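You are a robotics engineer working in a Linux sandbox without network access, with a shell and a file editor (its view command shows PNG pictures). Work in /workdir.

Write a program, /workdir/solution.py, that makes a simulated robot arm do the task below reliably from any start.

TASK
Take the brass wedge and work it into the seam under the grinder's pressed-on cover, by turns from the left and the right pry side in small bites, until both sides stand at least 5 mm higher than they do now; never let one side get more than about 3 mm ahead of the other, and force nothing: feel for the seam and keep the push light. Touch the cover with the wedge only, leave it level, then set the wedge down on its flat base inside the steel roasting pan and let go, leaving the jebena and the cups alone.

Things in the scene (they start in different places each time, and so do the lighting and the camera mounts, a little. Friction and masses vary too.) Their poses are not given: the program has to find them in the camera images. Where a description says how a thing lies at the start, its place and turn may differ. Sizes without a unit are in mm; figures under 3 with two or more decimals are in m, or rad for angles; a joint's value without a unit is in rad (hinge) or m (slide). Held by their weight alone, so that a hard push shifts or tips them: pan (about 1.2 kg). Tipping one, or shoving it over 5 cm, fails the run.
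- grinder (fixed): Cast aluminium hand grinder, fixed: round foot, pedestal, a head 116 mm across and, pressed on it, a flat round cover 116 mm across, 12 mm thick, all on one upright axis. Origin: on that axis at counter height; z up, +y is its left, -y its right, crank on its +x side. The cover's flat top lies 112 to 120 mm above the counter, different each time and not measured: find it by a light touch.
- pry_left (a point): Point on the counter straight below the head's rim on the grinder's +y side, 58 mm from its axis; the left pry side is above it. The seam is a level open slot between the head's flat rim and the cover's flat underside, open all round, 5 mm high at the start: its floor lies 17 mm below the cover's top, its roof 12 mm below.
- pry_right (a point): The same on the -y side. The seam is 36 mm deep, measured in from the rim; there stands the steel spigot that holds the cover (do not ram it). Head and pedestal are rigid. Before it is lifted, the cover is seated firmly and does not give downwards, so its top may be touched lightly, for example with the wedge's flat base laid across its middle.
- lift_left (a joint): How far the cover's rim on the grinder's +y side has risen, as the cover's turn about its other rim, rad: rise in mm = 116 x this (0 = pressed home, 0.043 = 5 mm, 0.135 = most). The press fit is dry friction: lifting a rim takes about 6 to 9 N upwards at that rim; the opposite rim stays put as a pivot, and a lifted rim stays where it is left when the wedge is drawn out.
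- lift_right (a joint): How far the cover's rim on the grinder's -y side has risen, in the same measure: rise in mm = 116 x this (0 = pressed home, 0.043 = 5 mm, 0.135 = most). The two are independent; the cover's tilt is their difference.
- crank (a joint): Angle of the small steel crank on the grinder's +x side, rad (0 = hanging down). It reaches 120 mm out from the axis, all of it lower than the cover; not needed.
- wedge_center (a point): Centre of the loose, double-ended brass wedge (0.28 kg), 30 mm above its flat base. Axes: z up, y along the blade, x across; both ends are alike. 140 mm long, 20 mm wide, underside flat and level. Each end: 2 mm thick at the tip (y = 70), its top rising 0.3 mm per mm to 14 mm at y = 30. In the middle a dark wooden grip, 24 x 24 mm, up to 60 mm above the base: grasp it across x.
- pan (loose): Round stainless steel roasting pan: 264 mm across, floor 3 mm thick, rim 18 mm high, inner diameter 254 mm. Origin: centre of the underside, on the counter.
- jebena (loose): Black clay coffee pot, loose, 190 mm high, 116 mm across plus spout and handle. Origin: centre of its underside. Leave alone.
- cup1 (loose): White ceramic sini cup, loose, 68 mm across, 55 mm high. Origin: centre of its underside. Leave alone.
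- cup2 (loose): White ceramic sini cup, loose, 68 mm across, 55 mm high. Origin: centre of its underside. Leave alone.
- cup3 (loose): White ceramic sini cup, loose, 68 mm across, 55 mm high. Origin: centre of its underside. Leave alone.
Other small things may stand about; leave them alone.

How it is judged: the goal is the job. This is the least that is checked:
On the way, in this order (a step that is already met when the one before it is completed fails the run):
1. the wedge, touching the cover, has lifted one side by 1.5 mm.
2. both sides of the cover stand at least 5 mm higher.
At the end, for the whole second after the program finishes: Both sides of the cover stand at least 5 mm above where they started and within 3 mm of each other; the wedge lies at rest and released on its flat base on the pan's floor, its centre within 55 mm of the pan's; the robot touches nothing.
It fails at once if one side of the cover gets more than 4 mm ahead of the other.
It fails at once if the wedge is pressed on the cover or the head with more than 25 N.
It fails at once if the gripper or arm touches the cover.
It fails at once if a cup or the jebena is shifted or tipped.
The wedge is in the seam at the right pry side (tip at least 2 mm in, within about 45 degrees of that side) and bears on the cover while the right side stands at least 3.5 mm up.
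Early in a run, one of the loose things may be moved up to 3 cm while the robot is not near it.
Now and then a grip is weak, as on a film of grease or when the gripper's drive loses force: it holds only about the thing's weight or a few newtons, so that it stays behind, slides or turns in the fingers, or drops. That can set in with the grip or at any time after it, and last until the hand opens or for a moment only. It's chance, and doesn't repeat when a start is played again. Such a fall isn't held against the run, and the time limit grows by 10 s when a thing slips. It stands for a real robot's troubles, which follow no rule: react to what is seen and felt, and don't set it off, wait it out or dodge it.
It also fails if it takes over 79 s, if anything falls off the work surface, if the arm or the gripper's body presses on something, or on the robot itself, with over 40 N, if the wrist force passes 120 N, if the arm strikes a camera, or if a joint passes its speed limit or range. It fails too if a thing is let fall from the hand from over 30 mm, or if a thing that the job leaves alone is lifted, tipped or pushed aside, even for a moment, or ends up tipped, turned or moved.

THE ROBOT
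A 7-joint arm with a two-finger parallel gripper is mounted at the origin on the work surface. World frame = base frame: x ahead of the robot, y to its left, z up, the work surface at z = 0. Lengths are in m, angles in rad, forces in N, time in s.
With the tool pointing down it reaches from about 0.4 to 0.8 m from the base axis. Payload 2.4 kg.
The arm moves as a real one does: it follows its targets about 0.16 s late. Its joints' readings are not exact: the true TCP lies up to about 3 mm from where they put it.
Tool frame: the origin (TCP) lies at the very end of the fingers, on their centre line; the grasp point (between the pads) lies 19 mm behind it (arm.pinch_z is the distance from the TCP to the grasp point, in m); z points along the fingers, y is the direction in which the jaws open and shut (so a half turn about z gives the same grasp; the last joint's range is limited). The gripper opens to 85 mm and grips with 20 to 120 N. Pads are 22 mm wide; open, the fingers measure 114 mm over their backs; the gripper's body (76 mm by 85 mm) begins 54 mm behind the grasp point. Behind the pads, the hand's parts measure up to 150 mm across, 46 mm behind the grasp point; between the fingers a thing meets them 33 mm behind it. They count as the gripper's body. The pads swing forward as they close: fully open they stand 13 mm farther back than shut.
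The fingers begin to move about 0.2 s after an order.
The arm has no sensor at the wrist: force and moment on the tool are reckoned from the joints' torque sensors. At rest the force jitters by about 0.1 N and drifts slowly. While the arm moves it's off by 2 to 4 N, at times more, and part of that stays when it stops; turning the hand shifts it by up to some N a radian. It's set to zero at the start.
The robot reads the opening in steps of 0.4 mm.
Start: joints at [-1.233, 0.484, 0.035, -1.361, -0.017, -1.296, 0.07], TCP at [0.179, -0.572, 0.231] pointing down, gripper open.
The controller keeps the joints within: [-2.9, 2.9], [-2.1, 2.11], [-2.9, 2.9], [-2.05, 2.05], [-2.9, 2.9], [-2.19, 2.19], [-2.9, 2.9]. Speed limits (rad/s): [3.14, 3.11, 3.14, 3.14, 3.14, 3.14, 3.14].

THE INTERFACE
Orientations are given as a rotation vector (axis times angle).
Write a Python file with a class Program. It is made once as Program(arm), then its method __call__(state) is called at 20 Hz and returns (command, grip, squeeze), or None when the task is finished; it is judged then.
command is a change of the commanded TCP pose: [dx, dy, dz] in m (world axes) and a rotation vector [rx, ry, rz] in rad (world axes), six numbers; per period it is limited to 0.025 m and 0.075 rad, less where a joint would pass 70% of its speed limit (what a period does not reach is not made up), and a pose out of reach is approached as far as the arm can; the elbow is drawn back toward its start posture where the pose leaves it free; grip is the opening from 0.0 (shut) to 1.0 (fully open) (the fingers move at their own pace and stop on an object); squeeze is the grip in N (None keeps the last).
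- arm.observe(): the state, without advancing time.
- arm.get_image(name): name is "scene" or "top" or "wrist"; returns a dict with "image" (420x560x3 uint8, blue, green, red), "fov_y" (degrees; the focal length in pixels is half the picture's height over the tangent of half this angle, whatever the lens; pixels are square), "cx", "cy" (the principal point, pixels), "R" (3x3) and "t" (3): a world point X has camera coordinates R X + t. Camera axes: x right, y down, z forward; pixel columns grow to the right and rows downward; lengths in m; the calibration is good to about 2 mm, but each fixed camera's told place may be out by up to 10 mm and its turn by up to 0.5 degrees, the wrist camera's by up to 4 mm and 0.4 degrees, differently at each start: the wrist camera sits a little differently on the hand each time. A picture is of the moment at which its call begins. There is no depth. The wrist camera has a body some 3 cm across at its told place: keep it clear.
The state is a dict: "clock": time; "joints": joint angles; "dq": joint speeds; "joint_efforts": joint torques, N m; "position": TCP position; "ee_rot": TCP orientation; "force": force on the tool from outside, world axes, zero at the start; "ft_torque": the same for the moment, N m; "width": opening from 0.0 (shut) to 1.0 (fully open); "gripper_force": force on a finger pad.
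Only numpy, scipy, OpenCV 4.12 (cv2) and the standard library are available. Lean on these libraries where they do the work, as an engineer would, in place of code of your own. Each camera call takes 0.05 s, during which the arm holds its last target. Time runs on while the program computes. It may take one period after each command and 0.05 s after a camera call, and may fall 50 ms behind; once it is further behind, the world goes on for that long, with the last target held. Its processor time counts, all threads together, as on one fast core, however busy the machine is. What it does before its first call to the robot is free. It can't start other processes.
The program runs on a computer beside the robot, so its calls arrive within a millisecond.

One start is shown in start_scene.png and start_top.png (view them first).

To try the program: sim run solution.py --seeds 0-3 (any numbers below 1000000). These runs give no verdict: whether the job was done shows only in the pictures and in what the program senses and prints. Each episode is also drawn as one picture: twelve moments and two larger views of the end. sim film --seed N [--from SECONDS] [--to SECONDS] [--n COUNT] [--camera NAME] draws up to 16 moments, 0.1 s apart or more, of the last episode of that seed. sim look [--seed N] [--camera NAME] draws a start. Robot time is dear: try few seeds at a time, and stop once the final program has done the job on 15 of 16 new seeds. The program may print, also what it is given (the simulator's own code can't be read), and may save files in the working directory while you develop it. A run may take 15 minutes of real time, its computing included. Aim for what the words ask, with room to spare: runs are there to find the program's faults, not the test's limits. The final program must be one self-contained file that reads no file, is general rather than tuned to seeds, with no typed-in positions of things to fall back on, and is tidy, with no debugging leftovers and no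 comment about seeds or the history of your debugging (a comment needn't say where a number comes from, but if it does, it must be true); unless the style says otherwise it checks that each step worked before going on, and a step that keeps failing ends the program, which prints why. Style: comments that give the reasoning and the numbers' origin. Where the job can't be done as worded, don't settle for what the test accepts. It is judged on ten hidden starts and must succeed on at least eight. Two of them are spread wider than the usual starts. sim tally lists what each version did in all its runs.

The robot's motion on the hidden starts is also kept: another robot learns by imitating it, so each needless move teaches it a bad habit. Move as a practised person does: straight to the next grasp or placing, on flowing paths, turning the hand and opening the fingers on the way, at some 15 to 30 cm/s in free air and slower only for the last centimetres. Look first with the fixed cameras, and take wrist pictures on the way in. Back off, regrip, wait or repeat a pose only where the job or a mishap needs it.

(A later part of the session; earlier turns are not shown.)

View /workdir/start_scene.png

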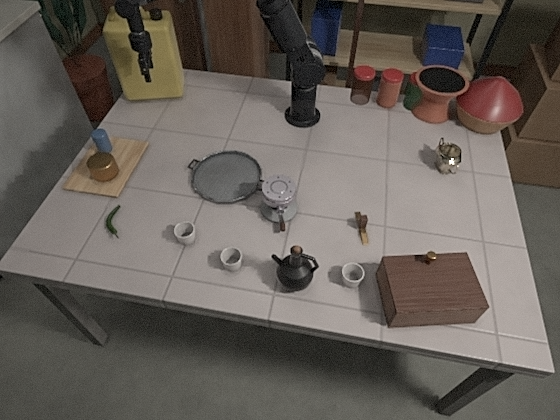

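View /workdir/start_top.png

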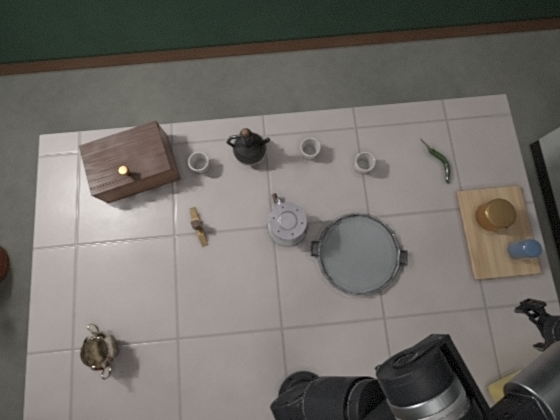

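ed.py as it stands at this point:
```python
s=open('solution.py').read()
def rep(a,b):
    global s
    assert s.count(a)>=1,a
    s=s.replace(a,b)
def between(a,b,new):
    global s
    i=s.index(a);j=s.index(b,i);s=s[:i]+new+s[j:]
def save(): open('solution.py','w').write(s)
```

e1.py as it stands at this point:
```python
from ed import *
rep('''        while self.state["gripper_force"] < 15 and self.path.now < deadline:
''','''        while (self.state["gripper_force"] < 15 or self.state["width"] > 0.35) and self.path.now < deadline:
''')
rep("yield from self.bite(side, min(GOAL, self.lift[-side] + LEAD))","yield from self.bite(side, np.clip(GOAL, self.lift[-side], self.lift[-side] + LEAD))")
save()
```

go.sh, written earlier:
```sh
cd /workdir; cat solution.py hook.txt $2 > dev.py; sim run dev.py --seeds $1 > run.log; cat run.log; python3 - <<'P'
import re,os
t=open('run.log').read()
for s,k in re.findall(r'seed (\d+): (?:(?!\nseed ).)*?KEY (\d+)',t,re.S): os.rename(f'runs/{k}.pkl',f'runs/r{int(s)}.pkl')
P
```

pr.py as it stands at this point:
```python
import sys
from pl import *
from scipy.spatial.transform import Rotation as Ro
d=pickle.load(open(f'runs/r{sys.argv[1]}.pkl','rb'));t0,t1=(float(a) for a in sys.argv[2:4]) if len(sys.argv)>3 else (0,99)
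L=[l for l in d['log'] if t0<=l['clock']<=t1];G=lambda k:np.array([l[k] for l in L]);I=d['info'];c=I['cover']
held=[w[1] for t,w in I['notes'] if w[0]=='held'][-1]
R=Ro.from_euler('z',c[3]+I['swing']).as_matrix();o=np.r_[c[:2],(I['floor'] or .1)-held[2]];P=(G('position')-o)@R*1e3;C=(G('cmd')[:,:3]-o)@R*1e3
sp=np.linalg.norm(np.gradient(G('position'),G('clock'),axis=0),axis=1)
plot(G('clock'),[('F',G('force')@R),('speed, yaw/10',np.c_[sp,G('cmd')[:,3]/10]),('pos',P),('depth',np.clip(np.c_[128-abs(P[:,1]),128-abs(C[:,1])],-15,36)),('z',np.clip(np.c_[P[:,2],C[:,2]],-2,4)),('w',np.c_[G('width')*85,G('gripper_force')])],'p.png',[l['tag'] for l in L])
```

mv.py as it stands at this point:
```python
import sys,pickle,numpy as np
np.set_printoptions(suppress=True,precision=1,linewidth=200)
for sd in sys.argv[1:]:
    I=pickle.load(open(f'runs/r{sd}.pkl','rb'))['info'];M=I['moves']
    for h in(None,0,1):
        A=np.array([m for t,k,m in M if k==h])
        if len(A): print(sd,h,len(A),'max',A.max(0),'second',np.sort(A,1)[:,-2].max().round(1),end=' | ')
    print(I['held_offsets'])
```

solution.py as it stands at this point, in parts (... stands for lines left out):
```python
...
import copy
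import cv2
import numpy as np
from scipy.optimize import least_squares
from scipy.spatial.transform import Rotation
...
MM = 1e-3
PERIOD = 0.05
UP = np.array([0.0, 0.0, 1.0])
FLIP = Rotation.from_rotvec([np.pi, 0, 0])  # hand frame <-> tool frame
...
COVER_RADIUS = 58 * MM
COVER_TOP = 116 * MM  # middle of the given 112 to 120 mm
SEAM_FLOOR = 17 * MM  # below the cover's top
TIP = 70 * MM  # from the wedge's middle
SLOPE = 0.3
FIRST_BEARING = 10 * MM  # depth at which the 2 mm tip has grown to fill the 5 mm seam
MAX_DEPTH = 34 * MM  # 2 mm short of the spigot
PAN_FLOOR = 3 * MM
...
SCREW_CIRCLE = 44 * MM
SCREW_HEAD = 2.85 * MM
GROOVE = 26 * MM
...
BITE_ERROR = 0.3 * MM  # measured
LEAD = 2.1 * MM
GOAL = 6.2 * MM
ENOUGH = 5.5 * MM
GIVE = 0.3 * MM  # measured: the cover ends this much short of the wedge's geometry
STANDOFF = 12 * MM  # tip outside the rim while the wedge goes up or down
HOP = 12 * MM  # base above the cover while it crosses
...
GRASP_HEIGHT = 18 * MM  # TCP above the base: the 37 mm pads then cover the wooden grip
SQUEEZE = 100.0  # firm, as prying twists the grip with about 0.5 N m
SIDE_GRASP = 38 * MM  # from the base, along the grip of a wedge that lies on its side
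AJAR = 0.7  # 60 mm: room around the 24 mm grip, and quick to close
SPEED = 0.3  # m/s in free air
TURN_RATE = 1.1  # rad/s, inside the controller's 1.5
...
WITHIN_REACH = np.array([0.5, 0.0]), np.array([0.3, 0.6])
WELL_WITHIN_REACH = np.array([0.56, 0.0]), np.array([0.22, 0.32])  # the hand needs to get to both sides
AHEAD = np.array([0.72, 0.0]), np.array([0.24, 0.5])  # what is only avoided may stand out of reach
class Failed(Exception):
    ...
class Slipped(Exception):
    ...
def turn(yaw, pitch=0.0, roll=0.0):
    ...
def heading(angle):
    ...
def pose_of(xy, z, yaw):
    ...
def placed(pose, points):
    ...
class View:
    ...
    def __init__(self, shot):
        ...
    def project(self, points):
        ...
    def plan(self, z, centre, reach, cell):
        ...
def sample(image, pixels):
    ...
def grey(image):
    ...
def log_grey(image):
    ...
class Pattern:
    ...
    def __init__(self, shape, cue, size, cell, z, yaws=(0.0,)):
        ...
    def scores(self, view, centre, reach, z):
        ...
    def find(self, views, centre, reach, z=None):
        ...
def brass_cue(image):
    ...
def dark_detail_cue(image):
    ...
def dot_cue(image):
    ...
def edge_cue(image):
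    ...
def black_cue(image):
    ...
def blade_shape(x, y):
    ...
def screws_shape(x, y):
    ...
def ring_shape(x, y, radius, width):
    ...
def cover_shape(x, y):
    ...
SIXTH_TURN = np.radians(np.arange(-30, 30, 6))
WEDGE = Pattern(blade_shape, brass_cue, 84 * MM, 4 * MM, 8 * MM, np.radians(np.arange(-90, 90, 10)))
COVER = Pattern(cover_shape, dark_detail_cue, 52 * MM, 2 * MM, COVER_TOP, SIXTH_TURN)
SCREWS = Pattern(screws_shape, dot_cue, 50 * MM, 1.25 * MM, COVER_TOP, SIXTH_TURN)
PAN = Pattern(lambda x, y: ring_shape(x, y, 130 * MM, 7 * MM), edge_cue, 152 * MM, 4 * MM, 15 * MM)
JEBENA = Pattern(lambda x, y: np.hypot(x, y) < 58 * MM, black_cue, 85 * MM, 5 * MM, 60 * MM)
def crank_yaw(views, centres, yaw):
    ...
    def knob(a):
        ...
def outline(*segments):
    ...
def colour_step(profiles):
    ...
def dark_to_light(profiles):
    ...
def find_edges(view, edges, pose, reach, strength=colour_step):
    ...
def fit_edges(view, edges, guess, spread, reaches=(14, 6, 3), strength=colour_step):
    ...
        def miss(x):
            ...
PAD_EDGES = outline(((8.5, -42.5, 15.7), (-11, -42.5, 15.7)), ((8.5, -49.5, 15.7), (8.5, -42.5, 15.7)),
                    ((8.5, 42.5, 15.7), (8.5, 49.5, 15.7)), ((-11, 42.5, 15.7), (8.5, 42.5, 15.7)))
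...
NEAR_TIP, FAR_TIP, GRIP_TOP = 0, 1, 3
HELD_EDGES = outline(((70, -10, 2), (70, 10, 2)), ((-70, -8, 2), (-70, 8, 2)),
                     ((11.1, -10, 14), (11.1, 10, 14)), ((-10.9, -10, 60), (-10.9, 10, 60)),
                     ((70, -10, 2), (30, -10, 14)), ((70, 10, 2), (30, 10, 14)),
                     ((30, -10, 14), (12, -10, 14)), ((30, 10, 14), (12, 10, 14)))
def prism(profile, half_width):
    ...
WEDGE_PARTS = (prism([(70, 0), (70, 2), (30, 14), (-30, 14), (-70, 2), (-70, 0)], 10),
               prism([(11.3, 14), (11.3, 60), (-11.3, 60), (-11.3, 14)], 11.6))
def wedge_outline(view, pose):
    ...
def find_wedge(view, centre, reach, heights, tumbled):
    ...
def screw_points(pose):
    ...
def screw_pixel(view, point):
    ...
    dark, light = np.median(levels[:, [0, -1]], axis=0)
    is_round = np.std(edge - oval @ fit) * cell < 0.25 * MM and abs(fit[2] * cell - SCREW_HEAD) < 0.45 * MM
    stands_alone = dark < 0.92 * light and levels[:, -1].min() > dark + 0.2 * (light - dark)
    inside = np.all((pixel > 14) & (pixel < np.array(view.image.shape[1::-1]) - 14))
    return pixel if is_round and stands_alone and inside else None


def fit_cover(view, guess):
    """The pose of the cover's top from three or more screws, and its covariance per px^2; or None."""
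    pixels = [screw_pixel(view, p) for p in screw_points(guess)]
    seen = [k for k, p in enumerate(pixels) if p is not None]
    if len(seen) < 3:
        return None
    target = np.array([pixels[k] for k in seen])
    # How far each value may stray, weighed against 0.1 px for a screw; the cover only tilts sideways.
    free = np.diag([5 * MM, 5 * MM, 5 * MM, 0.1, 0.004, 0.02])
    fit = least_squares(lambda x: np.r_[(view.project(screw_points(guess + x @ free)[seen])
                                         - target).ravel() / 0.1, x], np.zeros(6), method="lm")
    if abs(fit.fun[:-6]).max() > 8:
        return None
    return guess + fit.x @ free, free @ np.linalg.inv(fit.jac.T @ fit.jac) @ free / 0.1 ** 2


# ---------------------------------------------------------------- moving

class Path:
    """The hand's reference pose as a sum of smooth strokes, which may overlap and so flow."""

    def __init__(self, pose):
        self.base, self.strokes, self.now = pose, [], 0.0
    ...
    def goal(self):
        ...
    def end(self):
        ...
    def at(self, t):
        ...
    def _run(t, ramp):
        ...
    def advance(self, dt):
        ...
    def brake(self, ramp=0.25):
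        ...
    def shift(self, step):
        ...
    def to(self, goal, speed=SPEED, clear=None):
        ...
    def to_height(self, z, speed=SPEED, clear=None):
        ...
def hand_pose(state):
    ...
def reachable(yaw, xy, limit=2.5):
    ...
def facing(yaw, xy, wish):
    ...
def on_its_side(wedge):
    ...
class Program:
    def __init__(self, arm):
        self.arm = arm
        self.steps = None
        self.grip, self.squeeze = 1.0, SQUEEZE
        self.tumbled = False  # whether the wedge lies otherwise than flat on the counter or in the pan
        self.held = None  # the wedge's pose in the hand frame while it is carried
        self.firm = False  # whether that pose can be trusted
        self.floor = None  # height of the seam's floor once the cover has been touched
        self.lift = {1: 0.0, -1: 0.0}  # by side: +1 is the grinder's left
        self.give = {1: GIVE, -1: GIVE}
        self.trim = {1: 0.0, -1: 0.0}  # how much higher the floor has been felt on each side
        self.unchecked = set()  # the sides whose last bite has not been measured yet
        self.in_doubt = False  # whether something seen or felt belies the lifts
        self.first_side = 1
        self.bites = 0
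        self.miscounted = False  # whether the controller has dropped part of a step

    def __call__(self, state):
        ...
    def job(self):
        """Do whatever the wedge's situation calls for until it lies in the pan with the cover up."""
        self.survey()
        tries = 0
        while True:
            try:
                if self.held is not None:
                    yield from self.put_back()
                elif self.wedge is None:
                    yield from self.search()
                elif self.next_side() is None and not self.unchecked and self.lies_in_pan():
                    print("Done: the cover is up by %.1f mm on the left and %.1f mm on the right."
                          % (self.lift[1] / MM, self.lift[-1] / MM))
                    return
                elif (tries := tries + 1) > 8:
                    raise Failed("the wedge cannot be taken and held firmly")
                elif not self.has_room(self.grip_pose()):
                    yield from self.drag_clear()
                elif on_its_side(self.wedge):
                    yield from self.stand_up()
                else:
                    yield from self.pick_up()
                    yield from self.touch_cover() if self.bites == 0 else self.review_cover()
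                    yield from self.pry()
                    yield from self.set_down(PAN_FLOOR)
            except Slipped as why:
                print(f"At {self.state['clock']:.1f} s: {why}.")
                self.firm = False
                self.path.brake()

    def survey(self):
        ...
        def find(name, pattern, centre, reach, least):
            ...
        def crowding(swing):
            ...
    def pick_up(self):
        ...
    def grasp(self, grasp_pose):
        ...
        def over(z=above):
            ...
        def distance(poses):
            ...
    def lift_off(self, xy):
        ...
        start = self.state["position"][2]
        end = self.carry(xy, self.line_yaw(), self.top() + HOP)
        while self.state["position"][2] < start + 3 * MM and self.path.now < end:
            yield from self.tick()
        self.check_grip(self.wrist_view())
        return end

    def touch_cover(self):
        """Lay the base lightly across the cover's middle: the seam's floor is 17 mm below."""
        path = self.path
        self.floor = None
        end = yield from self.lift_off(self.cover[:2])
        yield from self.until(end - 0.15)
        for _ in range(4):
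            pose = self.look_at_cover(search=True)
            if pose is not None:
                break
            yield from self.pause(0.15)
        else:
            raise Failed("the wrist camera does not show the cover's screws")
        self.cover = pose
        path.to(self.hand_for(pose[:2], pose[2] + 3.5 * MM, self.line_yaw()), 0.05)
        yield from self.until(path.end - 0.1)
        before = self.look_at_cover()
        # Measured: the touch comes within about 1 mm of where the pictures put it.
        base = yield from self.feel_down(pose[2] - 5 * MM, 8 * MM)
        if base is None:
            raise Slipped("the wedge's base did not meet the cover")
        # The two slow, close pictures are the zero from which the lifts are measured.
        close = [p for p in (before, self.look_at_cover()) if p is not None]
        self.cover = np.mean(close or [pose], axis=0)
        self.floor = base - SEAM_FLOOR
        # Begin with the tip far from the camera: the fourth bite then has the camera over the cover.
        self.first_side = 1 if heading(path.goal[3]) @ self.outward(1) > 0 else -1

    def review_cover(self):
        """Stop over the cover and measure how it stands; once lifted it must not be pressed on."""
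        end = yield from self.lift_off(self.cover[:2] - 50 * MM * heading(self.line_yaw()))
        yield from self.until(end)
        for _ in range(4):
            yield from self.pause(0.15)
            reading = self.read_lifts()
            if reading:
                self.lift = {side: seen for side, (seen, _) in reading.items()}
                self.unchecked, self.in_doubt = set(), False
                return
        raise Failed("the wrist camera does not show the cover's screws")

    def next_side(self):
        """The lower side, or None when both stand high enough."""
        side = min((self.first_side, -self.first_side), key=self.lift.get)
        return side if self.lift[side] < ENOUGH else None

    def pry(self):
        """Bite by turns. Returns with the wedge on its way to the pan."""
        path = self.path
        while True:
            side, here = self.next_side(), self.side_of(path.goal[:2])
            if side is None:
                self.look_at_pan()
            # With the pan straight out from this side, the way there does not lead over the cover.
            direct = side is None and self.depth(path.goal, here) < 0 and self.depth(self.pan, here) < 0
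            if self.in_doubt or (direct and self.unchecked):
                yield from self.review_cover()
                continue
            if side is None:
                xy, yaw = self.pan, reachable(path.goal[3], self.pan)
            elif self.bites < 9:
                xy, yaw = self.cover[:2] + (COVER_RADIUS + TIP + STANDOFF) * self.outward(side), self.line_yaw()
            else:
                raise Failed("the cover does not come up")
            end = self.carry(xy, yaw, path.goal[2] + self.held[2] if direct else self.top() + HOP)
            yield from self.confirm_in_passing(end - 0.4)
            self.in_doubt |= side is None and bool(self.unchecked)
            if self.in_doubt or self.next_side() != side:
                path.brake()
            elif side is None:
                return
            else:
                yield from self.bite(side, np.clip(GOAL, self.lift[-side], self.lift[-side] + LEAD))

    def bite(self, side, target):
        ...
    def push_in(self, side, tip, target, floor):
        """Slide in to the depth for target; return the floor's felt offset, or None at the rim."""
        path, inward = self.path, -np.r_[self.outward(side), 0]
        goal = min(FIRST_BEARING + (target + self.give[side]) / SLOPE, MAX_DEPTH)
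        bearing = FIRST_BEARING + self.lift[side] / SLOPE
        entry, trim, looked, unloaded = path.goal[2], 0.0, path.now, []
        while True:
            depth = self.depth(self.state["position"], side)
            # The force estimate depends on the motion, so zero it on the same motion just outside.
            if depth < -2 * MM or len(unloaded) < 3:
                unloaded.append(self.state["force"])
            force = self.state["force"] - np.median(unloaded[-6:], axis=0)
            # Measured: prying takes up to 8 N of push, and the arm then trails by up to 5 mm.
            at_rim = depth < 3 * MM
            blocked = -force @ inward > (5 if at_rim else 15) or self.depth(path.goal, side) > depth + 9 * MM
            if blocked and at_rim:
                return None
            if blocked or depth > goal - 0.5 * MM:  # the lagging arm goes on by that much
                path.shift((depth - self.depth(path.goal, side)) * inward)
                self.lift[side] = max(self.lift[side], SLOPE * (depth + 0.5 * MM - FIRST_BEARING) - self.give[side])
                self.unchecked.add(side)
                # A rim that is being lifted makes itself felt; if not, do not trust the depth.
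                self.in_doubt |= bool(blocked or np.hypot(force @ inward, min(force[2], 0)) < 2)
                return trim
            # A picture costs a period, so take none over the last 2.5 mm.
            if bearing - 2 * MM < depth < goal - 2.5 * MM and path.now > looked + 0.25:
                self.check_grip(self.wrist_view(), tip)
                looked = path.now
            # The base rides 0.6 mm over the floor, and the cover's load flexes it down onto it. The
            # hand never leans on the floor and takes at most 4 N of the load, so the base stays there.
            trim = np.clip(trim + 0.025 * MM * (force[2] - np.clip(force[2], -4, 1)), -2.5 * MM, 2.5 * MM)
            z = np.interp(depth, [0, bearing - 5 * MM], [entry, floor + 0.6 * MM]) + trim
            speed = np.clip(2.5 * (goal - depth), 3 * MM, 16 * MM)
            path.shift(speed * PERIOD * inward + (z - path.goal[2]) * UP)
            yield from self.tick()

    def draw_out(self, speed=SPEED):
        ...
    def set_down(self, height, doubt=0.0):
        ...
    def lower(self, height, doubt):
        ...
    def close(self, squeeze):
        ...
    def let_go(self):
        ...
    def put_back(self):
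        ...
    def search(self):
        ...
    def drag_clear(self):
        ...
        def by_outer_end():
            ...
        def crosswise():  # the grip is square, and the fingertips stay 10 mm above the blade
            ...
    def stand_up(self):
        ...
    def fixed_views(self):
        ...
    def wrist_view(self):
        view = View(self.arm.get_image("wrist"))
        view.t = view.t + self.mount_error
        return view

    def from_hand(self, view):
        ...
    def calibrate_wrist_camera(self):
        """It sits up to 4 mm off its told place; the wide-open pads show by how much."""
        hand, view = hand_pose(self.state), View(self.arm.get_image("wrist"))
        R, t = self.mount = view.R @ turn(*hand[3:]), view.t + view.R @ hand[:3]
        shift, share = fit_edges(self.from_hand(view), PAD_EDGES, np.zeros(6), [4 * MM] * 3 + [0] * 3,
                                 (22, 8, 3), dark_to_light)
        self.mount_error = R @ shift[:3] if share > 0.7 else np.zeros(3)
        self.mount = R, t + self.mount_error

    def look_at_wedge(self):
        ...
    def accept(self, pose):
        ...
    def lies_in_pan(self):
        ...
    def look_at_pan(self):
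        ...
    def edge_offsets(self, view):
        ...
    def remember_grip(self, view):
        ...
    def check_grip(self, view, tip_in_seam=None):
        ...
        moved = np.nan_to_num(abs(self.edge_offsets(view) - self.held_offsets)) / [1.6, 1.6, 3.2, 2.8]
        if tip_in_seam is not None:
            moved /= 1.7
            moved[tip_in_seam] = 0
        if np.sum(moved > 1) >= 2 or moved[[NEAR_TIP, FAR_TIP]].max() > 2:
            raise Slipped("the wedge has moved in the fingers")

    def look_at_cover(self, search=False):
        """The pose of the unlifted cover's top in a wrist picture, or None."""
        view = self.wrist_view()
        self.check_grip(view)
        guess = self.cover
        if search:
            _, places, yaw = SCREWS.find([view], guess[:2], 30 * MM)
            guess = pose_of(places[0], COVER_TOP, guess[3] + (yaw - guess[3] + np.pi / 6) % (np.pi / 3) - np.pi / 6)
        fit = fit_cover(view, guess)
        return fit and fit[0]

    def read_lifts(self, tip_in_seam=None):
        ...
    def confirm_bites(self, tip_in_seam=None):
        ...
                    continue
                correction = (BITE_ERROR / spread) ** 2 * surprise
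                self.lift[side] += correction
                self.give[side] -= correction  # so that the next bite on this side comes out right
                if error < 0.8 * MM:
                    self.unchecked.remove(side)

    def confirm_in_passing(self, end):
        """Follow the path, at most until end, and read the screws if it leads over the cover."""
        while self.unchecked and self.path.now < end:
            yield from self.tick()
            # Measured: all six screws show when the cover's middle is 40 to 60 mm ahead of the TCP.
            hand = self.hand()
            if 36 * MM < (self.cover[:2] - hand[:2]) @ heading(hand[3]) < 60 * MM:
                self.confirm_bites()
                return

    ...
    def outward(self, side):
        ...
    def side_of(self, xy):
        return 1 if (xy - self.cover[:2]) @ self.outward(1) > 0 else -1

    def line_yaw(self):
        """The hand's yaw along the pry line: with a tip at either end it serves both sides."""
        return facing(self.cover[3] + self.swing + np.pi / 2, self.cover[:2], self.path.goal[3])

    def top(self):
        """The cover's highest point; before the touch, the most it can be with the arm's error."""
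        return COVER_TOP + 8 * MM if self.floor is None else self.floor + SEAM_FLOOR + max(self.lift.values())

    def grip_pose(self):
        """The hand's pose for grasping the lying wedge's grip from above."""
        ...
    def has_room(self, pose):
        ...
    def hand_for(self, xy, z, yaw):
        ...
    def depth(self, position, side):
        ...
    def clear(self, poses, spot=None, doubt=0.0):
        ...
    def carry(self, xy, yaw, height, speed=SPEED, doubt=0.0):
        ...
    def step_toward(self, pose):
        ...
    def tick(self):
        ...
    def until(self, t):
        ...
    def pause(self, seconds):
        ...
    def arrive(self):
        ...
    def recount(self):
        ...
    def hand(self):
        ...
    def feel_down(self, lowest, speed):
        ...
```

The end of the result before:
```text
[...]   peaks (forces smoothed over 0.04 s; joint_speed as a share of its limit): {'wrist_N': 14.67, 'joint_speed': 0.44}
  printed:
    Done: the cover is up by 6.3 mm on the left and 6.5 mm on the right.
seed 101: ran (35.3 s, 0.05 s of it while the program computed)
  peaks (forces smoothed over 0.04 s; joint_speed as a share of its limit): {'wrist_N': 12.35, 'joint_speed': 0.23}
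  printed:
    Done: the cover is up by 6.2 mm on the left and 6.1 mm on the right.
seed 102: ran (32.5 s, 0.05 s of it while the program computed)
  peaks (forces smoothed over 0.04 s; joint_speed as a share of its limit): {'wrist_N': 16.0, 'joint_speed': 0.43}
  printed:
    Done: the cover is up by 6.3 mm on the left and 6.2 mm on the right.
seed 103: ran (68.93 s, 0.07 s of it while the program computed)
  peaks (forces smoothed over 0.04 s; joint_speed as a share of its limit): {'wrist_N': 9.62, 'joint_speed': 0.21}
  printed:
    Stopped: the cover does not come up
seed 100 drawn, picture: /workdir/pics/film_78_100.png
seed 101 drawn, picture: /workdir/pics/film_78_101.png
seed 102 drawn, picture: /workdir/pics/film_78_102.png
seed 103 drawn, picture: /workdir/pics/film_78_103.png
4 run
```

```bash
cd /workdir && cp solution.py sol_tidy1.py && cp sol_notes.py solution.py && bash go.sh 103 | grep -v " pan 0"
```

View /workdir/pics/film_78_103.png

```text
seed 103: ran (34.72 s, 0.07 s of it while the program computed)
  peaks (forces smoothed over 0.04 s; joint_speed as a share of its limit): {'wrist_N': 15.2, 'joint_speed': 0.21}
  printed:
    3.05 wedge [ 437.83  200.13   -2.65 -880.11    0.      0.  ] False
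    3.60 wedge [ 438.57  199.44   -1.63 -879.62    0.      0.  ] False
    5.15 held [  0.33   0.13 -18.95   0.21   4.26   0.  ] 1.0 [438.88 199.52  18.42] 98.46
    8.15 touch 113.25 -1.18 [622.23  16.5  114.43 213.89  -2.38 -14.59] 2
    11.80 bite -1 2.1 17.55 [-0.2  -4.   -5.55] -0.14 False
    13.35 lifts {1: 0.71, -1: 0.8} {1: 0.4, -1: 0.45} {1: 0.0, -1: 2.12} 0.3
    16.70 bite 1 3.81 23.3 [ 0.34  4.3  -1.81] 0.0 False
    16.75 lifts {1: 4.71, -1: 0.52} {1: 0.48, -1: 0.77} {1: 3.84, -1: 1.71} 0.53
    22.40 bite -1 6.19 32.57 [-0.89 -6.27 -3.66] -0.61 False
    24.15 lifts {1: 4.8, -1: 5.21} {1: 0.4, -1: 0.45} {1: 4.09, -1: 6.22} 0.3
    27.80 bite 1 6.2 30.34 [ 0.27  5.4  -4.33] -0.01 False
    27.85 lifts {1: 6.85, -1: 4.74} {1: 0.47, -1: 0.74} {1: 6.2, -1: 5.91} 0.54
    31.90 down 2.1
    33.30 wedge [  463.92  -356.13     1.99 -1618.99    10.28     0.  ] False
    Done: the cover is up by 6.4 mm on the left and 5.9 mm on the right.
    KEY 092402
seed 103 drawn, picture: /workdir/pics/film_79_103.png
1 run
```

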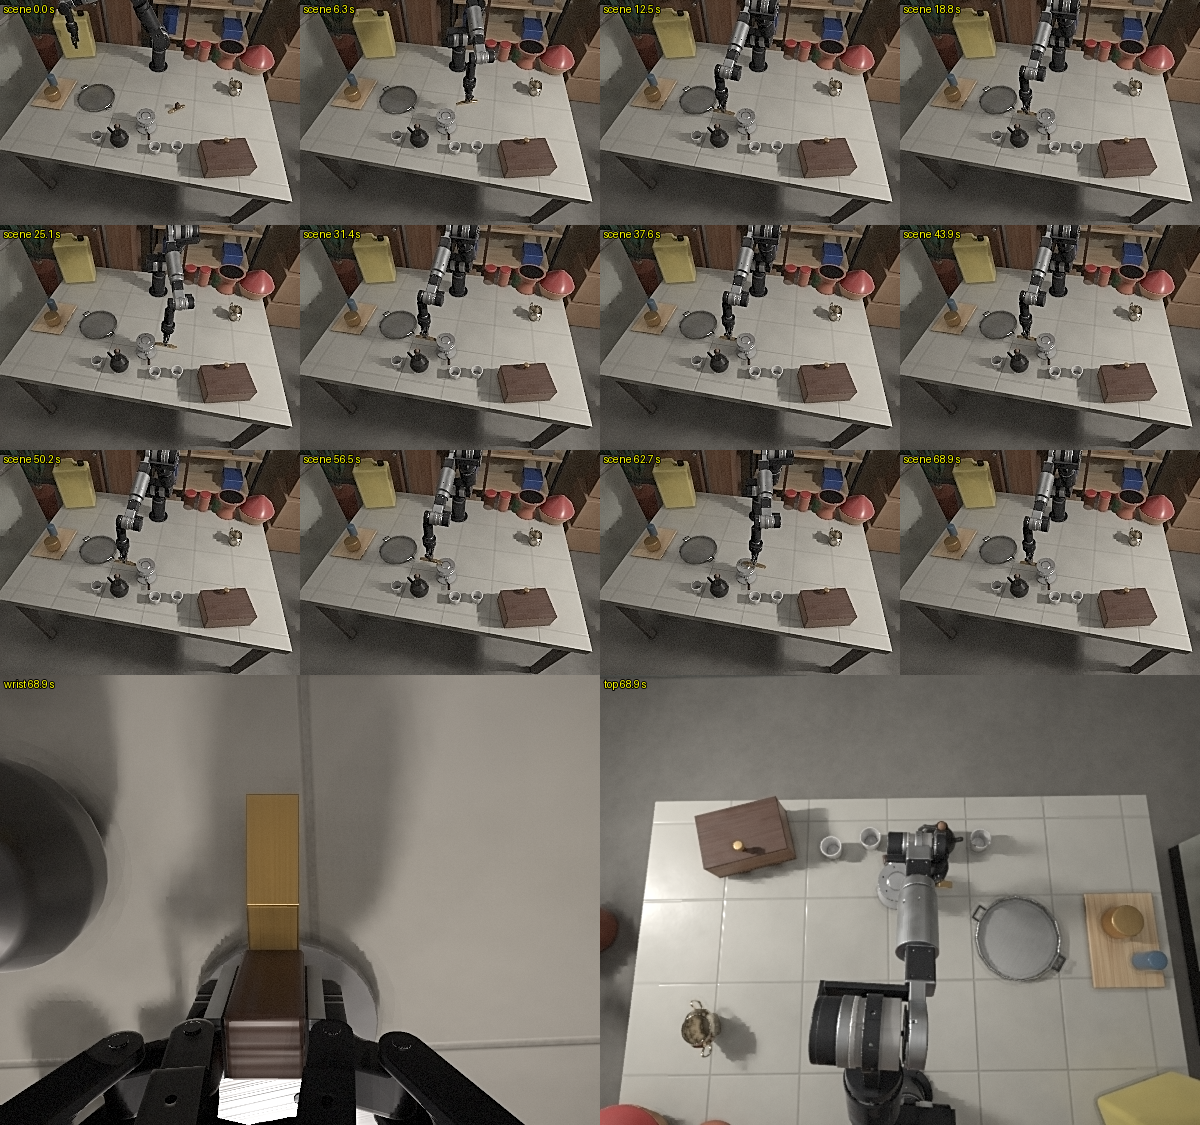

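```bash
cd /workdir && cat > z.py <<'P'
import pickle,sys,numpy as np,cv2
import solution as S
np.set_printoptions(suppress=True,precision=2,linewidth=200)
D=pickle.load(open(f'runs/r{sys.argv[1]}.pkl','rb'));I=D['info']
tiles=[]
for p in D['pics']:
    if p['name']!='wrist' or p['tag'] not in('touch_cover','confirm_in_passing','review_cover'): continue
    v=S.View(p);v.t=v.t+I['mount_error']
    t=p['st']['clock']
    for dz in (0,.003,.005):
        f=S.fit_cover(v,I['cover']+[0,0,dz,0,0,0])
        if f: break
    im=p['image'].copy()
    if f:
        px=[S.screw_pixel(v,q) for q in S.screw_points(f[0])]
        pr=v.project(S.screw_points(f[0]))
        print(round(t,2),p['tag'],f[0]*1e3,np.sqrt(np.diag(f[1]))*150,[None if a is None else tuple(np.round(a-b,2)) for a,b in zip(px,pr)])
        for a in px:
            if a is not None: cv2.circle(im,tuple(int(x) for x in a),14,(0,0,255),1)
    cv2.putText(im,'%.2f'%t,(5,20),0,.6,(0,255,255));tiles.append(im)
tiles=tiles[:6]+[np.zeros_like(tiles[0])]*(6-len(tiles[:6]))
cv2.imwrite('p.png',np.vstack([np.hstack(tiles[:3]),np.hstack(tiles[3:])]))
P
python3 z.py 103 | sed 's/np.float64//g'
```

View /workdir/p.png

```text
Traceback (most recent call last):
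  File "/workdir/z.py", line 21, in <module>
    tiles=tiles[:6]+[np.zeros_like(tiles[0])]*(6-len(tiles[:6]))
                                   ~~~~~^^^
IndexError: list index out of range
```

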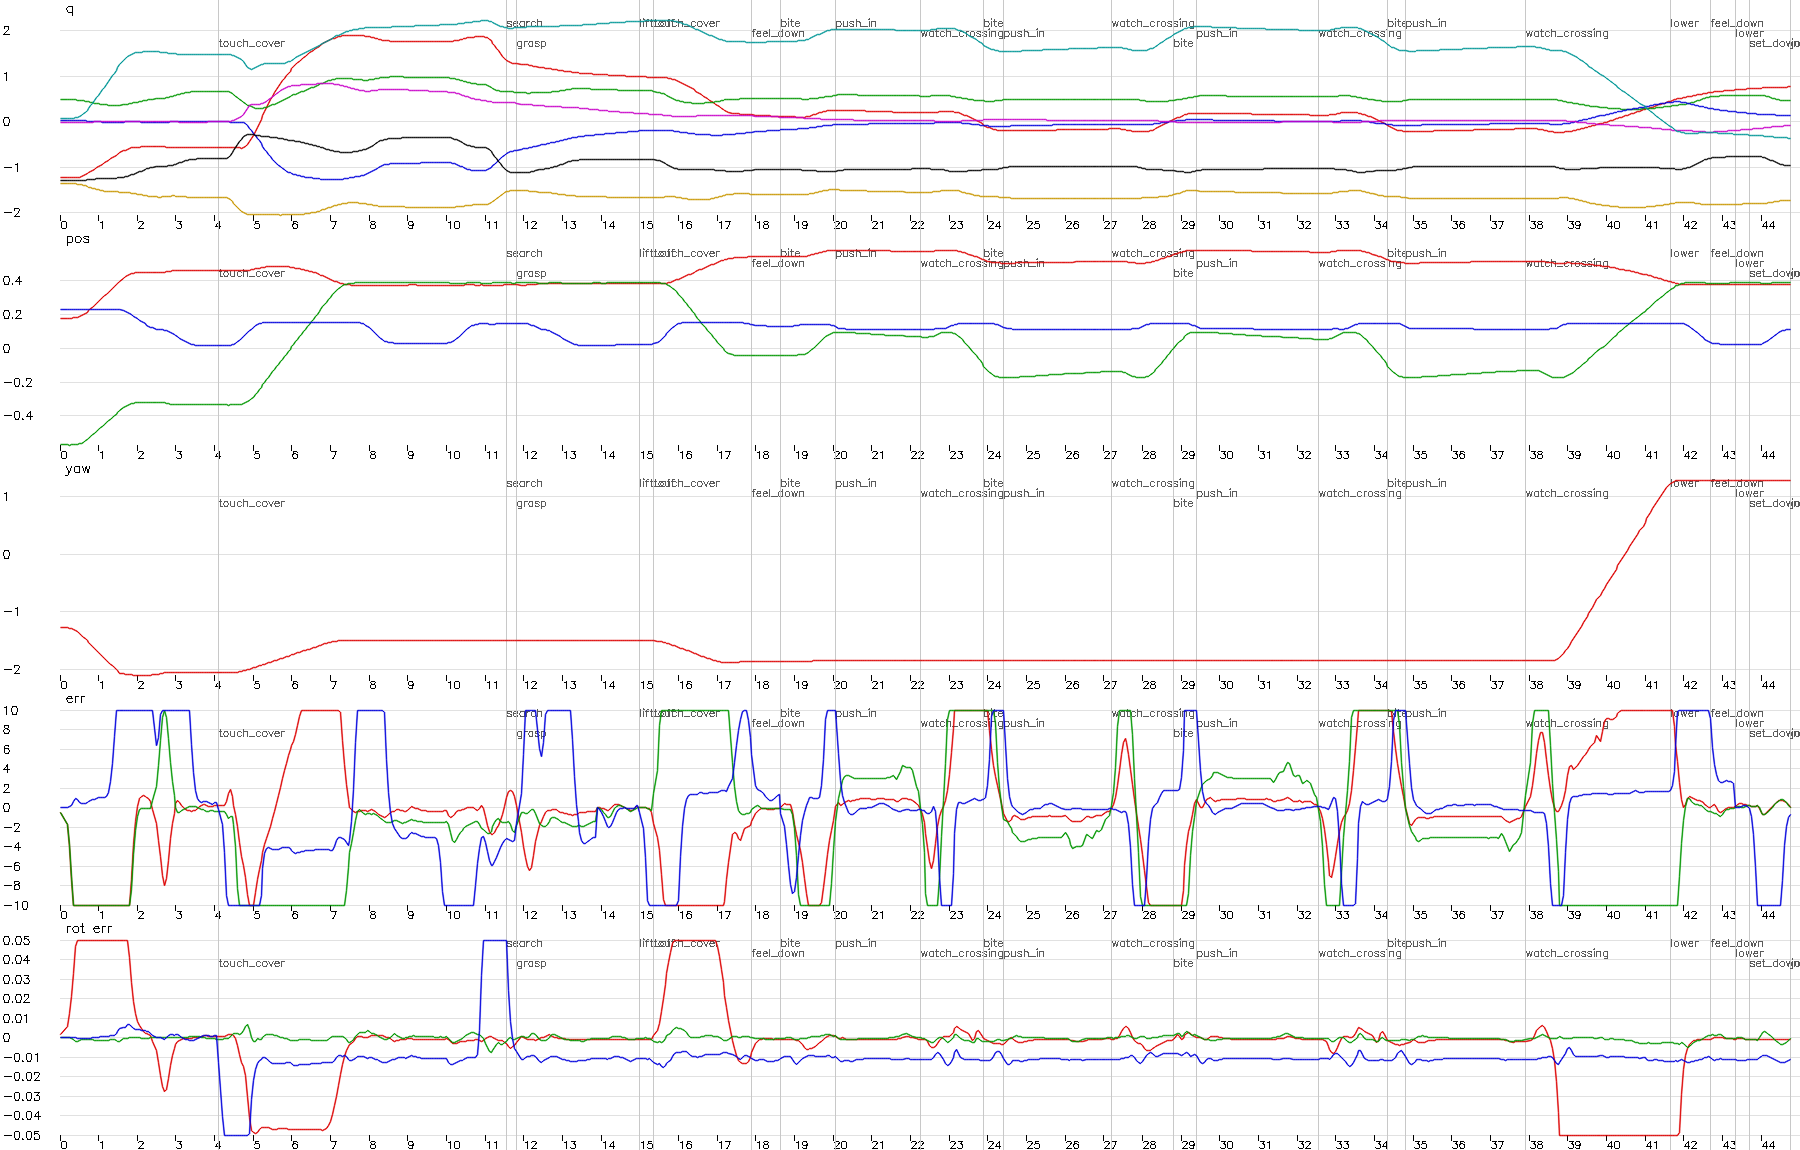

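```bash
cd /workdir && sed -i "s/ or p\['tag'\] not in('touch_cover','confirm_in_passing','review_cover'): continue/ or np.linalg.norm(p['st']['position'][:2]-I['cover'][:2])>.075: continue/" z.py && python3 z.py 103 | sed 's/np.float64//g'
```

View /workdir/p.png

```text
6.8 job [622.27  16.63 114.18 215.91  -0.12  -8.35] [ 0.06  0.07  0.22  2.04  4.91 10.68] [((0.05), (0.03)), None, None, ((-0.02), (0.03)), None, ((-0.04), (-0.05))]
7.35 job [622.3   16.57 114.35 216.6    2.16  -7.42] [0.06 0.08 0.18 2.1  4.16 8.79] [((0.08), (0.01)), None, None, ((-0.0), (0.04)), None, ((-0.06), (-0.05))]
8.15 job [622.14  16.43 114.45 209.88 -10.09 -25.6 ] [0.04 0.07 0.15 1.1  2.61 5.02] [((0.34), (0.18)), None, None, ((-0.37), (0.14)), ((0.39), (-0.15)), ((-0.37), (-0.13))]
13.35 job [622.42  16.73 115.18 218.3    3.09 -14.97] [0.04 0.04 0.13 0.78 3.38 4.69] [((-0.03), (-0.12)), None, ((0.1), (0.0)), ((0.05), (-0.01)), ((-0.07), (0.16)), ((-0.04), (-0.03))]
24.15 job [622.46  16.68 119.44 218.31   3.88 -17.95] [0.04 0.04 0.13 0.78 3.35 4.65] [((0.01), (-0.1)), None, ((0.07), (0.02)), ((0.05), (-0.02)), ((-0.06), (0.13)), ((-0.04), (-0.03))]
```

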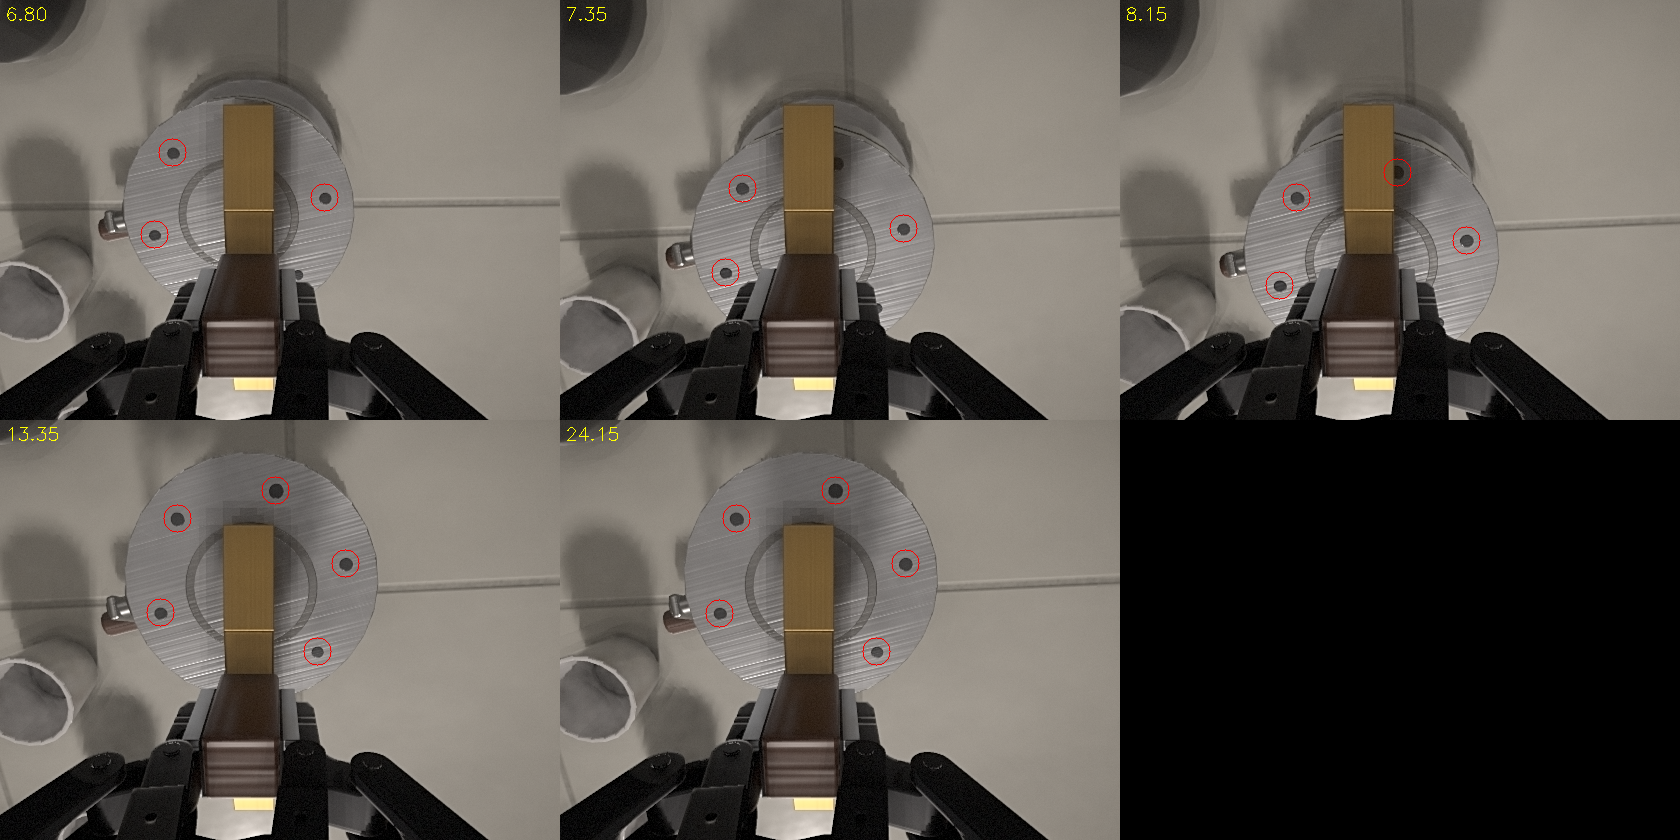

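```bash
cd /workdir && cat > e1.py <<'P'
from ed import *
between('def fit_cover(view, guess):','# ---------------------------------------------------------------- moving','''def fit_cover(view, guess, blade):
    """The pose of the cover's top from three or more screws, and its covariance per px^2; or None.

    A screw that reaches under blade, the held wedge's outline in the picture, would seem displaced.
    """
    pixels = [screw_pixel(view, p) for p in screw_points(guess)]
    seen = [k for k, p in enumerate(pixels) if p is not None and cv2.pointPolygonTest(blade, p, True) < -11]
    if len(seen) < 3:
        return None
    target = np.array([pixels[k] for k in seen])
    # How far each value may stray, weighed against 0.1 px for a screw; the cover only tilts sideways.
    free = np.diag([5 * MM, 5 * MM, 5 * MM, 0.1, 0.004, 0.02])
    fit = least_squares(lambda x: np.r_[(view.project(screw_points(guess + x @ free)[seen])
                                         - target).ravel() / 0.1, x], np.zeros(6), method="lm")
    if abs(fit.fun[:-6]).max() > 8:
        return None
    return guess + fit.x @ free, free @ np.linalg.inv(fit.jac.T @ fit.jac) @ free / 0.1 ** 2


class Lifts:
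    """How far the cover's rims have risen, by side: +1 is the grinder's left.

    A Kalman filter. Besides the two rises it holds the height and the sideways tilt that the
    unlifted cover has in the wrist pictures, since the camera's and the arm's errors are in those.
    """
    INDEX = {1: 0, -1: 1}
    SEEN = np.array([[0.5, 0.5, 1, 0], [0.5 / COVER_RADIUS, -0.5 / COVER_RADIUS, 0, 1]])  # height, tilt

    def __init__(self):
        self.state = np.array([0, 0, COVER_TOP, 0])
        self.covariance = np.diag([0, 0, 10 * MM, 0.005]) ** 2  # the camera is turned by up to 0.007 rad

    def __getitem__(self, side):
        return max(0.0, self.state[self.INDEX[side]])

    def expected(self):
        return self.SEEN @ self.state

    def assume(self, side, rise, error):
        k = self.INDEX[side]
        self.state[k] = rise
        self.covariance[k, :] = self.covariance[:, k] = 0
        self.covariance[k, k] = error ** 2

    def weigh(self, seen, noise):
        """Take in a picture's height and tilt, unless they belie the estimate; say whether it was."""
        surprise = seen - self.expected()
        weight = np.linalg.inv(self.SEEN @ self.covariance @ self.SEEN.T + noise)
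        self.m = np.sqrt(surprise @ weight @ surprise)
        if surprise @ weight @ surprise > 3.5 ** 2:
            return False
        gain = self.covariance @ self.SEEN.T @ weight
        self.state = self.state + gain @ surprise
        self.covariance = self.covariance - gain @ self.SEEN @ self.covariance
        return True


''')
rep("        self.lift = {1: 0.0, -1: 0.0}  # by side: +1 is the grinder's left\n","        self.lift = Lifts()\n")
between('    def touch_cover(self):','    def next_side(self):','''    def touch_cover(self):
        """Lay the base lightly across the cover's middle: the seam's floor is 17 mm below."""
        path = self.path
        self.floor, self.lift = None, Lifts()
        end = yield from self.lift_off(self.cover[:2])
        yield from self.until(end - 0.15)
        for _ in range(4):
            if self.locate_cover():
                break
            yield from self.until(path.to(self.hand_for(self.vantage(), self.top() + HOP, self.line_yaw())))
        else:
            raise Failed("the wrist camera does not show the cover's screws")
        top = self.cover[2]
        path.to(self.hand_for(self.cover[:2], top + 3.5 * MM, self.line_yaw()), 0.05)
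        yield from self.until(path.end - 0.1)
        before = self.read_cover()
        # Measured: the touch comes within about 1 mm of where the pictures put it.
        base = yield from self.feel_down(top - 5 * MM, 8 * MM)
        if base is None:
            raise Slipped("the wedge's base did not meet the cover")
        # These two slow, close pictures give the cover's place and the zero for the lifts.
        close = [reading for reading in (before, self.read_cover()) if reading]
        for pose, noise in close:
            self.lift.weigh(pose[[2, 5]], noise)
        if close:
            self.cover[:4] = np.mean([pose[:4] for pose, _ in close], axis=0)
        self.floor = base - SEAM_FLOOR
        # Four bites begun with the far tip end with the camera over the cover, to check the result.
        self.first_side = 1 if heading(path.goal[3]) @ self.outward(1) > 0 else -1
        self.note("touch", base, base - self.cover[2], self.cover, len(close), self.lift.state)

    def review_cover(self):
        """Stop over the cover and measure how it stands; once lifted it must not be pressed on."""
        for side in (1, -1):
            self.lift.assume(side, self.lift[side], 3 * MM)  # measured: a falling wedge can lever 2.5 mm
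        self.unchecked = {1, -1}
        end = yield from self.lift_off(self.vantage())
        yield from self.until(end)
        for _ in range(4):
            yield from self.pause(0.15)
            reading = self.read_cover()
            if reading and self.lift.weigh(reading[0][[2, 5]], reading[1]):
                self.unchecked, self.in_doubt = set(), False
                self.note("review", self.lift.state, self.lift.m)
                return
        raise Failed("the wrist camera does not show the cover's screws")

''')
rep("key=self.lift.get)","key=lambda side: self.lift[side])")
rep('''                self.lift[side] = max(self.lift[side], SLOPE * (depth + 0.5 * MM - FIRST_BEARING) - self.give[side])
''','''                rise = SLOPE * (depth + 0.5 * MM - FIRST_BEARING) - self.give[side]
                self.lift.assume(side, max(self.lift[side], rise), BITE_ERROR)
''')
between('    def look_at_cover(self, search=False):','    def confirm_in_passing(','''    def blade_outline(self, view):
        return cv2.convexHull(self.from_hand(view).project(placed(self.held, HELD_EDGES[0])).astype(np.float32))

    def locate_cover(self):
        """Correct the fixed cameras' pose of the unlifted cover from a wrist picture, if it shows."""
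        view, yaw = self.wrist_view(), self.cover[3]
        self.check_grip(view)
        _, places, seen = SCREWS.find([view], self.cover[:2], 30 * MM)
        guess = pose_of(places[0], COVER_TOP, yaw + (seen - yaw + np.pi / 6) % (np.pi / 3) - np.pi / 6)
        fit = fit_cover(view, guess, self.blade_outline(view))
        if fit is None:
            return False
        self.cover = pose_of(fit[0][:2], *fit[0][2:4])
        self.lift.weigh(fit[0][[2, 5]], np.diag([0.7 * MM, 0.02]) ** 2)  # rough, as the hand still moves
        return True

    def read_cover(self, tip_in_seam=None):
        """The cover's pose by its screws and the covariance of its height and tilt, or None."""
        view = self.wrist_view()
        self.check_grip(view, tip_in_seam)
        z, tilt = self.lift.expected()
        fit = fit_cover(view, np.r_[self.cover[:2], z, self.cover[3], 0, tilt], self.blade_outline(view))
        if fit is None:
            return None
        pose, covariance = fit
        # In dim light the motion smears the screws, and the cover seems displaced by half the
        # smear. Measured: the height and tilt also vary a little with the hand's place.
        pixel_error = 0.15 + 0.4 * max(0.0, np.linalg.norm(pose[:2] - self.cover[:2]) / MM - 0.6)
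        return pose, pixel_error ** 2 * covariance[np.ix_([2, 5], [2, 5])] + np.diag([0.12 * MM, 0.002]) ** 2

    def confirm_bites(self, tip_in_seam=None):
        """Weigh a reading of the screws against what the unchecked bites' depths promise."""
        reading = self.read_cover(tip_in_seam)
        if reading is None:
            return
        (pose, noise), promised = reading, {side: self.lift[side] for side in self.unchecked}
        ok = self.lift.weigh(pose[[2, 5]], noise)
        self.note("lifts", promised, self.lift.state, self.lift.m, np.linalg.norm(pose[:2] - self.cover[:2]))
        if not ok:
            self.in_doubt = True
            return
        for side, rise in promised.items():
            self.give[side] += rise - self.lift[side]  # so that the next bite on this side comes out right
            rim = np.array([1, side * COVER_RADIUS])
            if rim @ noise @ rim < (0.8 * MM) ** 2:
                self.unchecked.remove(side)

''')
rep('''            # Measured: all six screws show when the cover's middle is 40 to 60 mm ahead of the TCP.
            hand = self.hand()
            if 36 * MM < (self.cover[:2] - hand[:2]) @ heading(hand[3]) < 60 * MM:
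''','''            if -10 * MM < (self.state["position"][:2] - self.vantage()) @ heading(self.line_yaw()) < 14 * MM:
''')
rep('''    def top(self):''','''    def vantage(self):
        """Measured: most screws show when the cover's middle is 40 to 60 mm ahead of the TCP."""
        return self.cover[:2] - 50 * MM * heading(self.line_yaw())

    def top(self):''')
rep("max(self.lift.values())","max(self.lift[1], self.lift[-1])")
save()
P
python3 e1.py
cat > replay.py <<'P'
import pickle,sys,numpy as np,glob
import solution as S
from solution import *
np.set_printoptions(suppress=True,precision=2,linewidth=200)
ms=[]
for sd in sys.argv[1:]:
    D=pickle.load(open(f'runs/r{sd}.pkl','rb'));I=D['info'];N=I['notes']
    P=S.Program(None);P.mount,P.mount_error=I['mount'],I['mount_error'];P.cover=pose_of(I['cover'][:2],*I['cover'][2:4]);P.check_grip=lambda *a:None
    tt=[t for t,w in N if w[0]=='touch'][-1]
    ev=[(t,0,w) for t,w in N if w[0] in('held','bite')]+[(p['st']['clock'],1,p) for p in D['pics'] if p['name']=='wrist']
    ev.sort(key=lambda e:e[:2]);out=[];last=-9
    for t,k,w in ev:
        if k==0:
            if w[0]=='held': P.held=w[1]
            else: P.lift.assume(w[1],SLOPE*(w[3]+.5*MM-FIRST_BEARING)-GIVE,BITE_ERROR);last=t;out.append('| b%+d %.1f'%(w[1],P.lift[w[1]]*1e3))
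            continue
        d=np.linalg.norm(w['st']['position'][:2]-P.cover[:2])
        if P.held is None or t<tt-1.1 or not(d<.065 or t-last<.08): continue
        def wv(w=w):
            v=View(w);v.t=v.t+P.mount_error;return v
        P.wrist_view=wv
        if t<=tt+.01 and P.lift.covariance[2,2]>1e-5: P.lift.weigh(np.array([P.cover[2],0]),np.diag([0.7 * MM, 0.02]) ** 2)
        r=P.read_cover()
        if r is None: out.append('none');continue
        ok=P.lift.weigh(r[0][[2,5]],r[1]);ms.append(P.lift.m)
        out.append('(%.1f %.1f r0 %.0f m%.1f%s)'%(P.lift[1]*1e3,P.lift[-1]*1e3,P.lift.state[3]*1e3,P.lift.m,'' if ok else ' XX'))
    print(sd,'sw %.0f'%np.degrees(I['swing']),*out)
print(np.percentile(ms,[50,90,99]))
P
python3 replay.py 103 0 4 5 6 7 13 14 15 16 17 18 19 20
```

```text
103 sw -15 (0.0 0.0 r0 -1 m0.5) (0.0 0.0 r0 -1 m0.1) | b-1 2.1 (0.0 1.9 r0 -1 m1.1) | b+1 3.8 (3.8 1.9 r0 -0 m0.5) | b-1 6.6 (3.9 6.5 r0 1 m1.0) | b+1 6.0 (5.9 6.4 r0 1 m0.9)
0 sw 0 (0.0 0.0 r0 2 m0.5) (0.0 0.0 r0 2 m0.1) | b-1 2.1 (0.0 2.1 r0 1 m0.6) | b+1 4.3 none (4.4 2.1 r0 1 m0.5) | b-1 6.2 (4.4 6.2 r0 1 m0.2) | b+1 6.3 (6.3 6.3 r0 1 m0.2)
4 sw 0 (0.0 0.0 r0 2 m0.6) (0.0 0.0 r0 3 m0.8) | b-1 2.3 none (0.0 2.2 r0 2 m0.9) | b+1 4.6 none (4.6 2.3 r0 2 m0.4) | b-1 6.4 none (4.6 6.4 r0 2 m0.4) | b+1 6.2 (6.0 6.4 r0 1 m0.8) (6.1 6.4 r0 1 m0.8)
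5 sw 0 (0.0 0.0 r0 -1 m0.3) (0.0 0.0 r0 -0 m0.4) | b-1 2.2 none (0.0 2.3 r0 -1 m0.5) | b+1 4.6 none (4.5 2.3 r0 -1 m0.4) | b-1 6.2 none (4.5 6.3 r0 -2 m0.6) | b+1 6.4 none (6.3 6.3 r0 -2 m0.4)
6 sw 0 (0.0 0.0 r0 0 m0.1) (0.0 0.0 r0 1 m0.4) | b-1 2.2 (0.0 2.1 r0 1 m0.6) | b+1 4.2 none (4.2 2.1 r0 1 m0.1) | b-1 6.3 (4.2 6.2 r0 2 m0.8) | b+1 6.2 (6.2 6.2 r0 2 m0.5)
7 sw 0 (0.0 0.0 r0 -1 m0.4) (0.0 0.0 r0 -2 m0.6) | b+1 2.2 (2.0 0.0 r0 -2 m1.0) | b-1 4.2 none (1.9 4.2 r0 -2 m0.8) | b+1 6.3 (6.1 4.1 r0 -3 m1.1) | b-1 6.3 (6.0 6.1 r0 -3 m1.0)
13 sw 0 (0.0 0.0 r0 1 m0.3) (0.0 0.0 r0 2 m0.5) | b+1 2.4 (2.6 0.0 r0 2 m0.9) | b-1 4.7 (2.6 4.8 r0 2 m0.7) | b+1 6.2 (6.1 4.8 r0 2 m0.3) | b-1 6.3
14 sw 0 (0.0 0.0 r0 -1 m0.2) (0.0 0.0 r0 -2 m0.5) | b+1 2.2 (2.3 0.0 r0 -1 m0.5) | b-1 4.5 (2.3 4.4 r0 -1 m0.2) | b+1 6.1 (6.3 4.5 r0 -0 m1.0) | b-1 6.3 (6.3 6.3 r0 -0 m0.4)
15 sw 0 (0.0 0.0 r0 -2 m0.8) (0.0 0.0 r0 -4 m2.4) | b+1 2.4 none | b-1 4.5 (2.3 4.5 r0 -4 m1.3) | b+1 6.2 (6.2 4.6 r0 -5 m1.0) | b-1 6.4 (6.1 6.3 r0 -6 m0.9) (6.0 6.4 r0 -6 m0.7)
16 sw 0 (0.0 0.0 r0 0 m0.1) (0.0 0.0 r0 1 m0.2) | b+1 2.2 (2.2 0.0 r0 1 m0.4) | b-1 4.4 (2.2 4.4 r0 1 m0.1) | b+1 6.2 (6.3 4.4 r0 1 m0.4) | b-1 6.3 (6.3 6.3 r0 2 m0.7)
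17 sw 10 (0.0 0.0 r0 0 m0.2) (0.0 0.0 r0 1 m0.3) | b+1 2.1 (2.0 0.0 r0 -1 m0.6) | b-1 4.3 (2.0 4.3 r0 -1 m0.5) | b+1 6.2 (6.1 4.2 r0 -1 m0.5) | b-1 6.4 (6.1 6.4 r0 -1 m0.6)
18 sw 0 (0.0 0.0 r0 1 m0.3) (0.0 0.0 r0 0 m0.4) | b-1 2.2 none | b+1 4.4 (4.4 2.2 r0 0 m0.3) | b-1 6.2 (4.4 6.2 r0 1 m0.2) | b+1 6.2 (6.2 6.2 r0 1 m0.0)
19 sw 0 (0.0 0.0 r0 -2 m0.9) (0.0 0.0 r0 -2 m1.5) | b-1 2.2 none | b+1 4.4 (4.5 2.3 r0 -3 m1.5) | b-1 6.2 none | b+1 6.3 (6.3 6.2 r0 -3 m0.1) (6.4 6.5 r0 -4 m1.5) (6.4 6.6 r0 -4 m1.3)
20 sw 25 (0.0 0.0 r0 1 m0.6) (0.0 0.0 r0 2 m0.5) (0.0 0.0 r0 3 m1.0) | b-1 2.1 (0.0 2.1 r0 3 m0.3) | b+1 4.3 (4.3 2.1 r0 3 m0.3) | b-1 6.4 (4.4 6.3 r0 4 m0.6) | b+1 6.3
[0.49 1.04 1.64]
```

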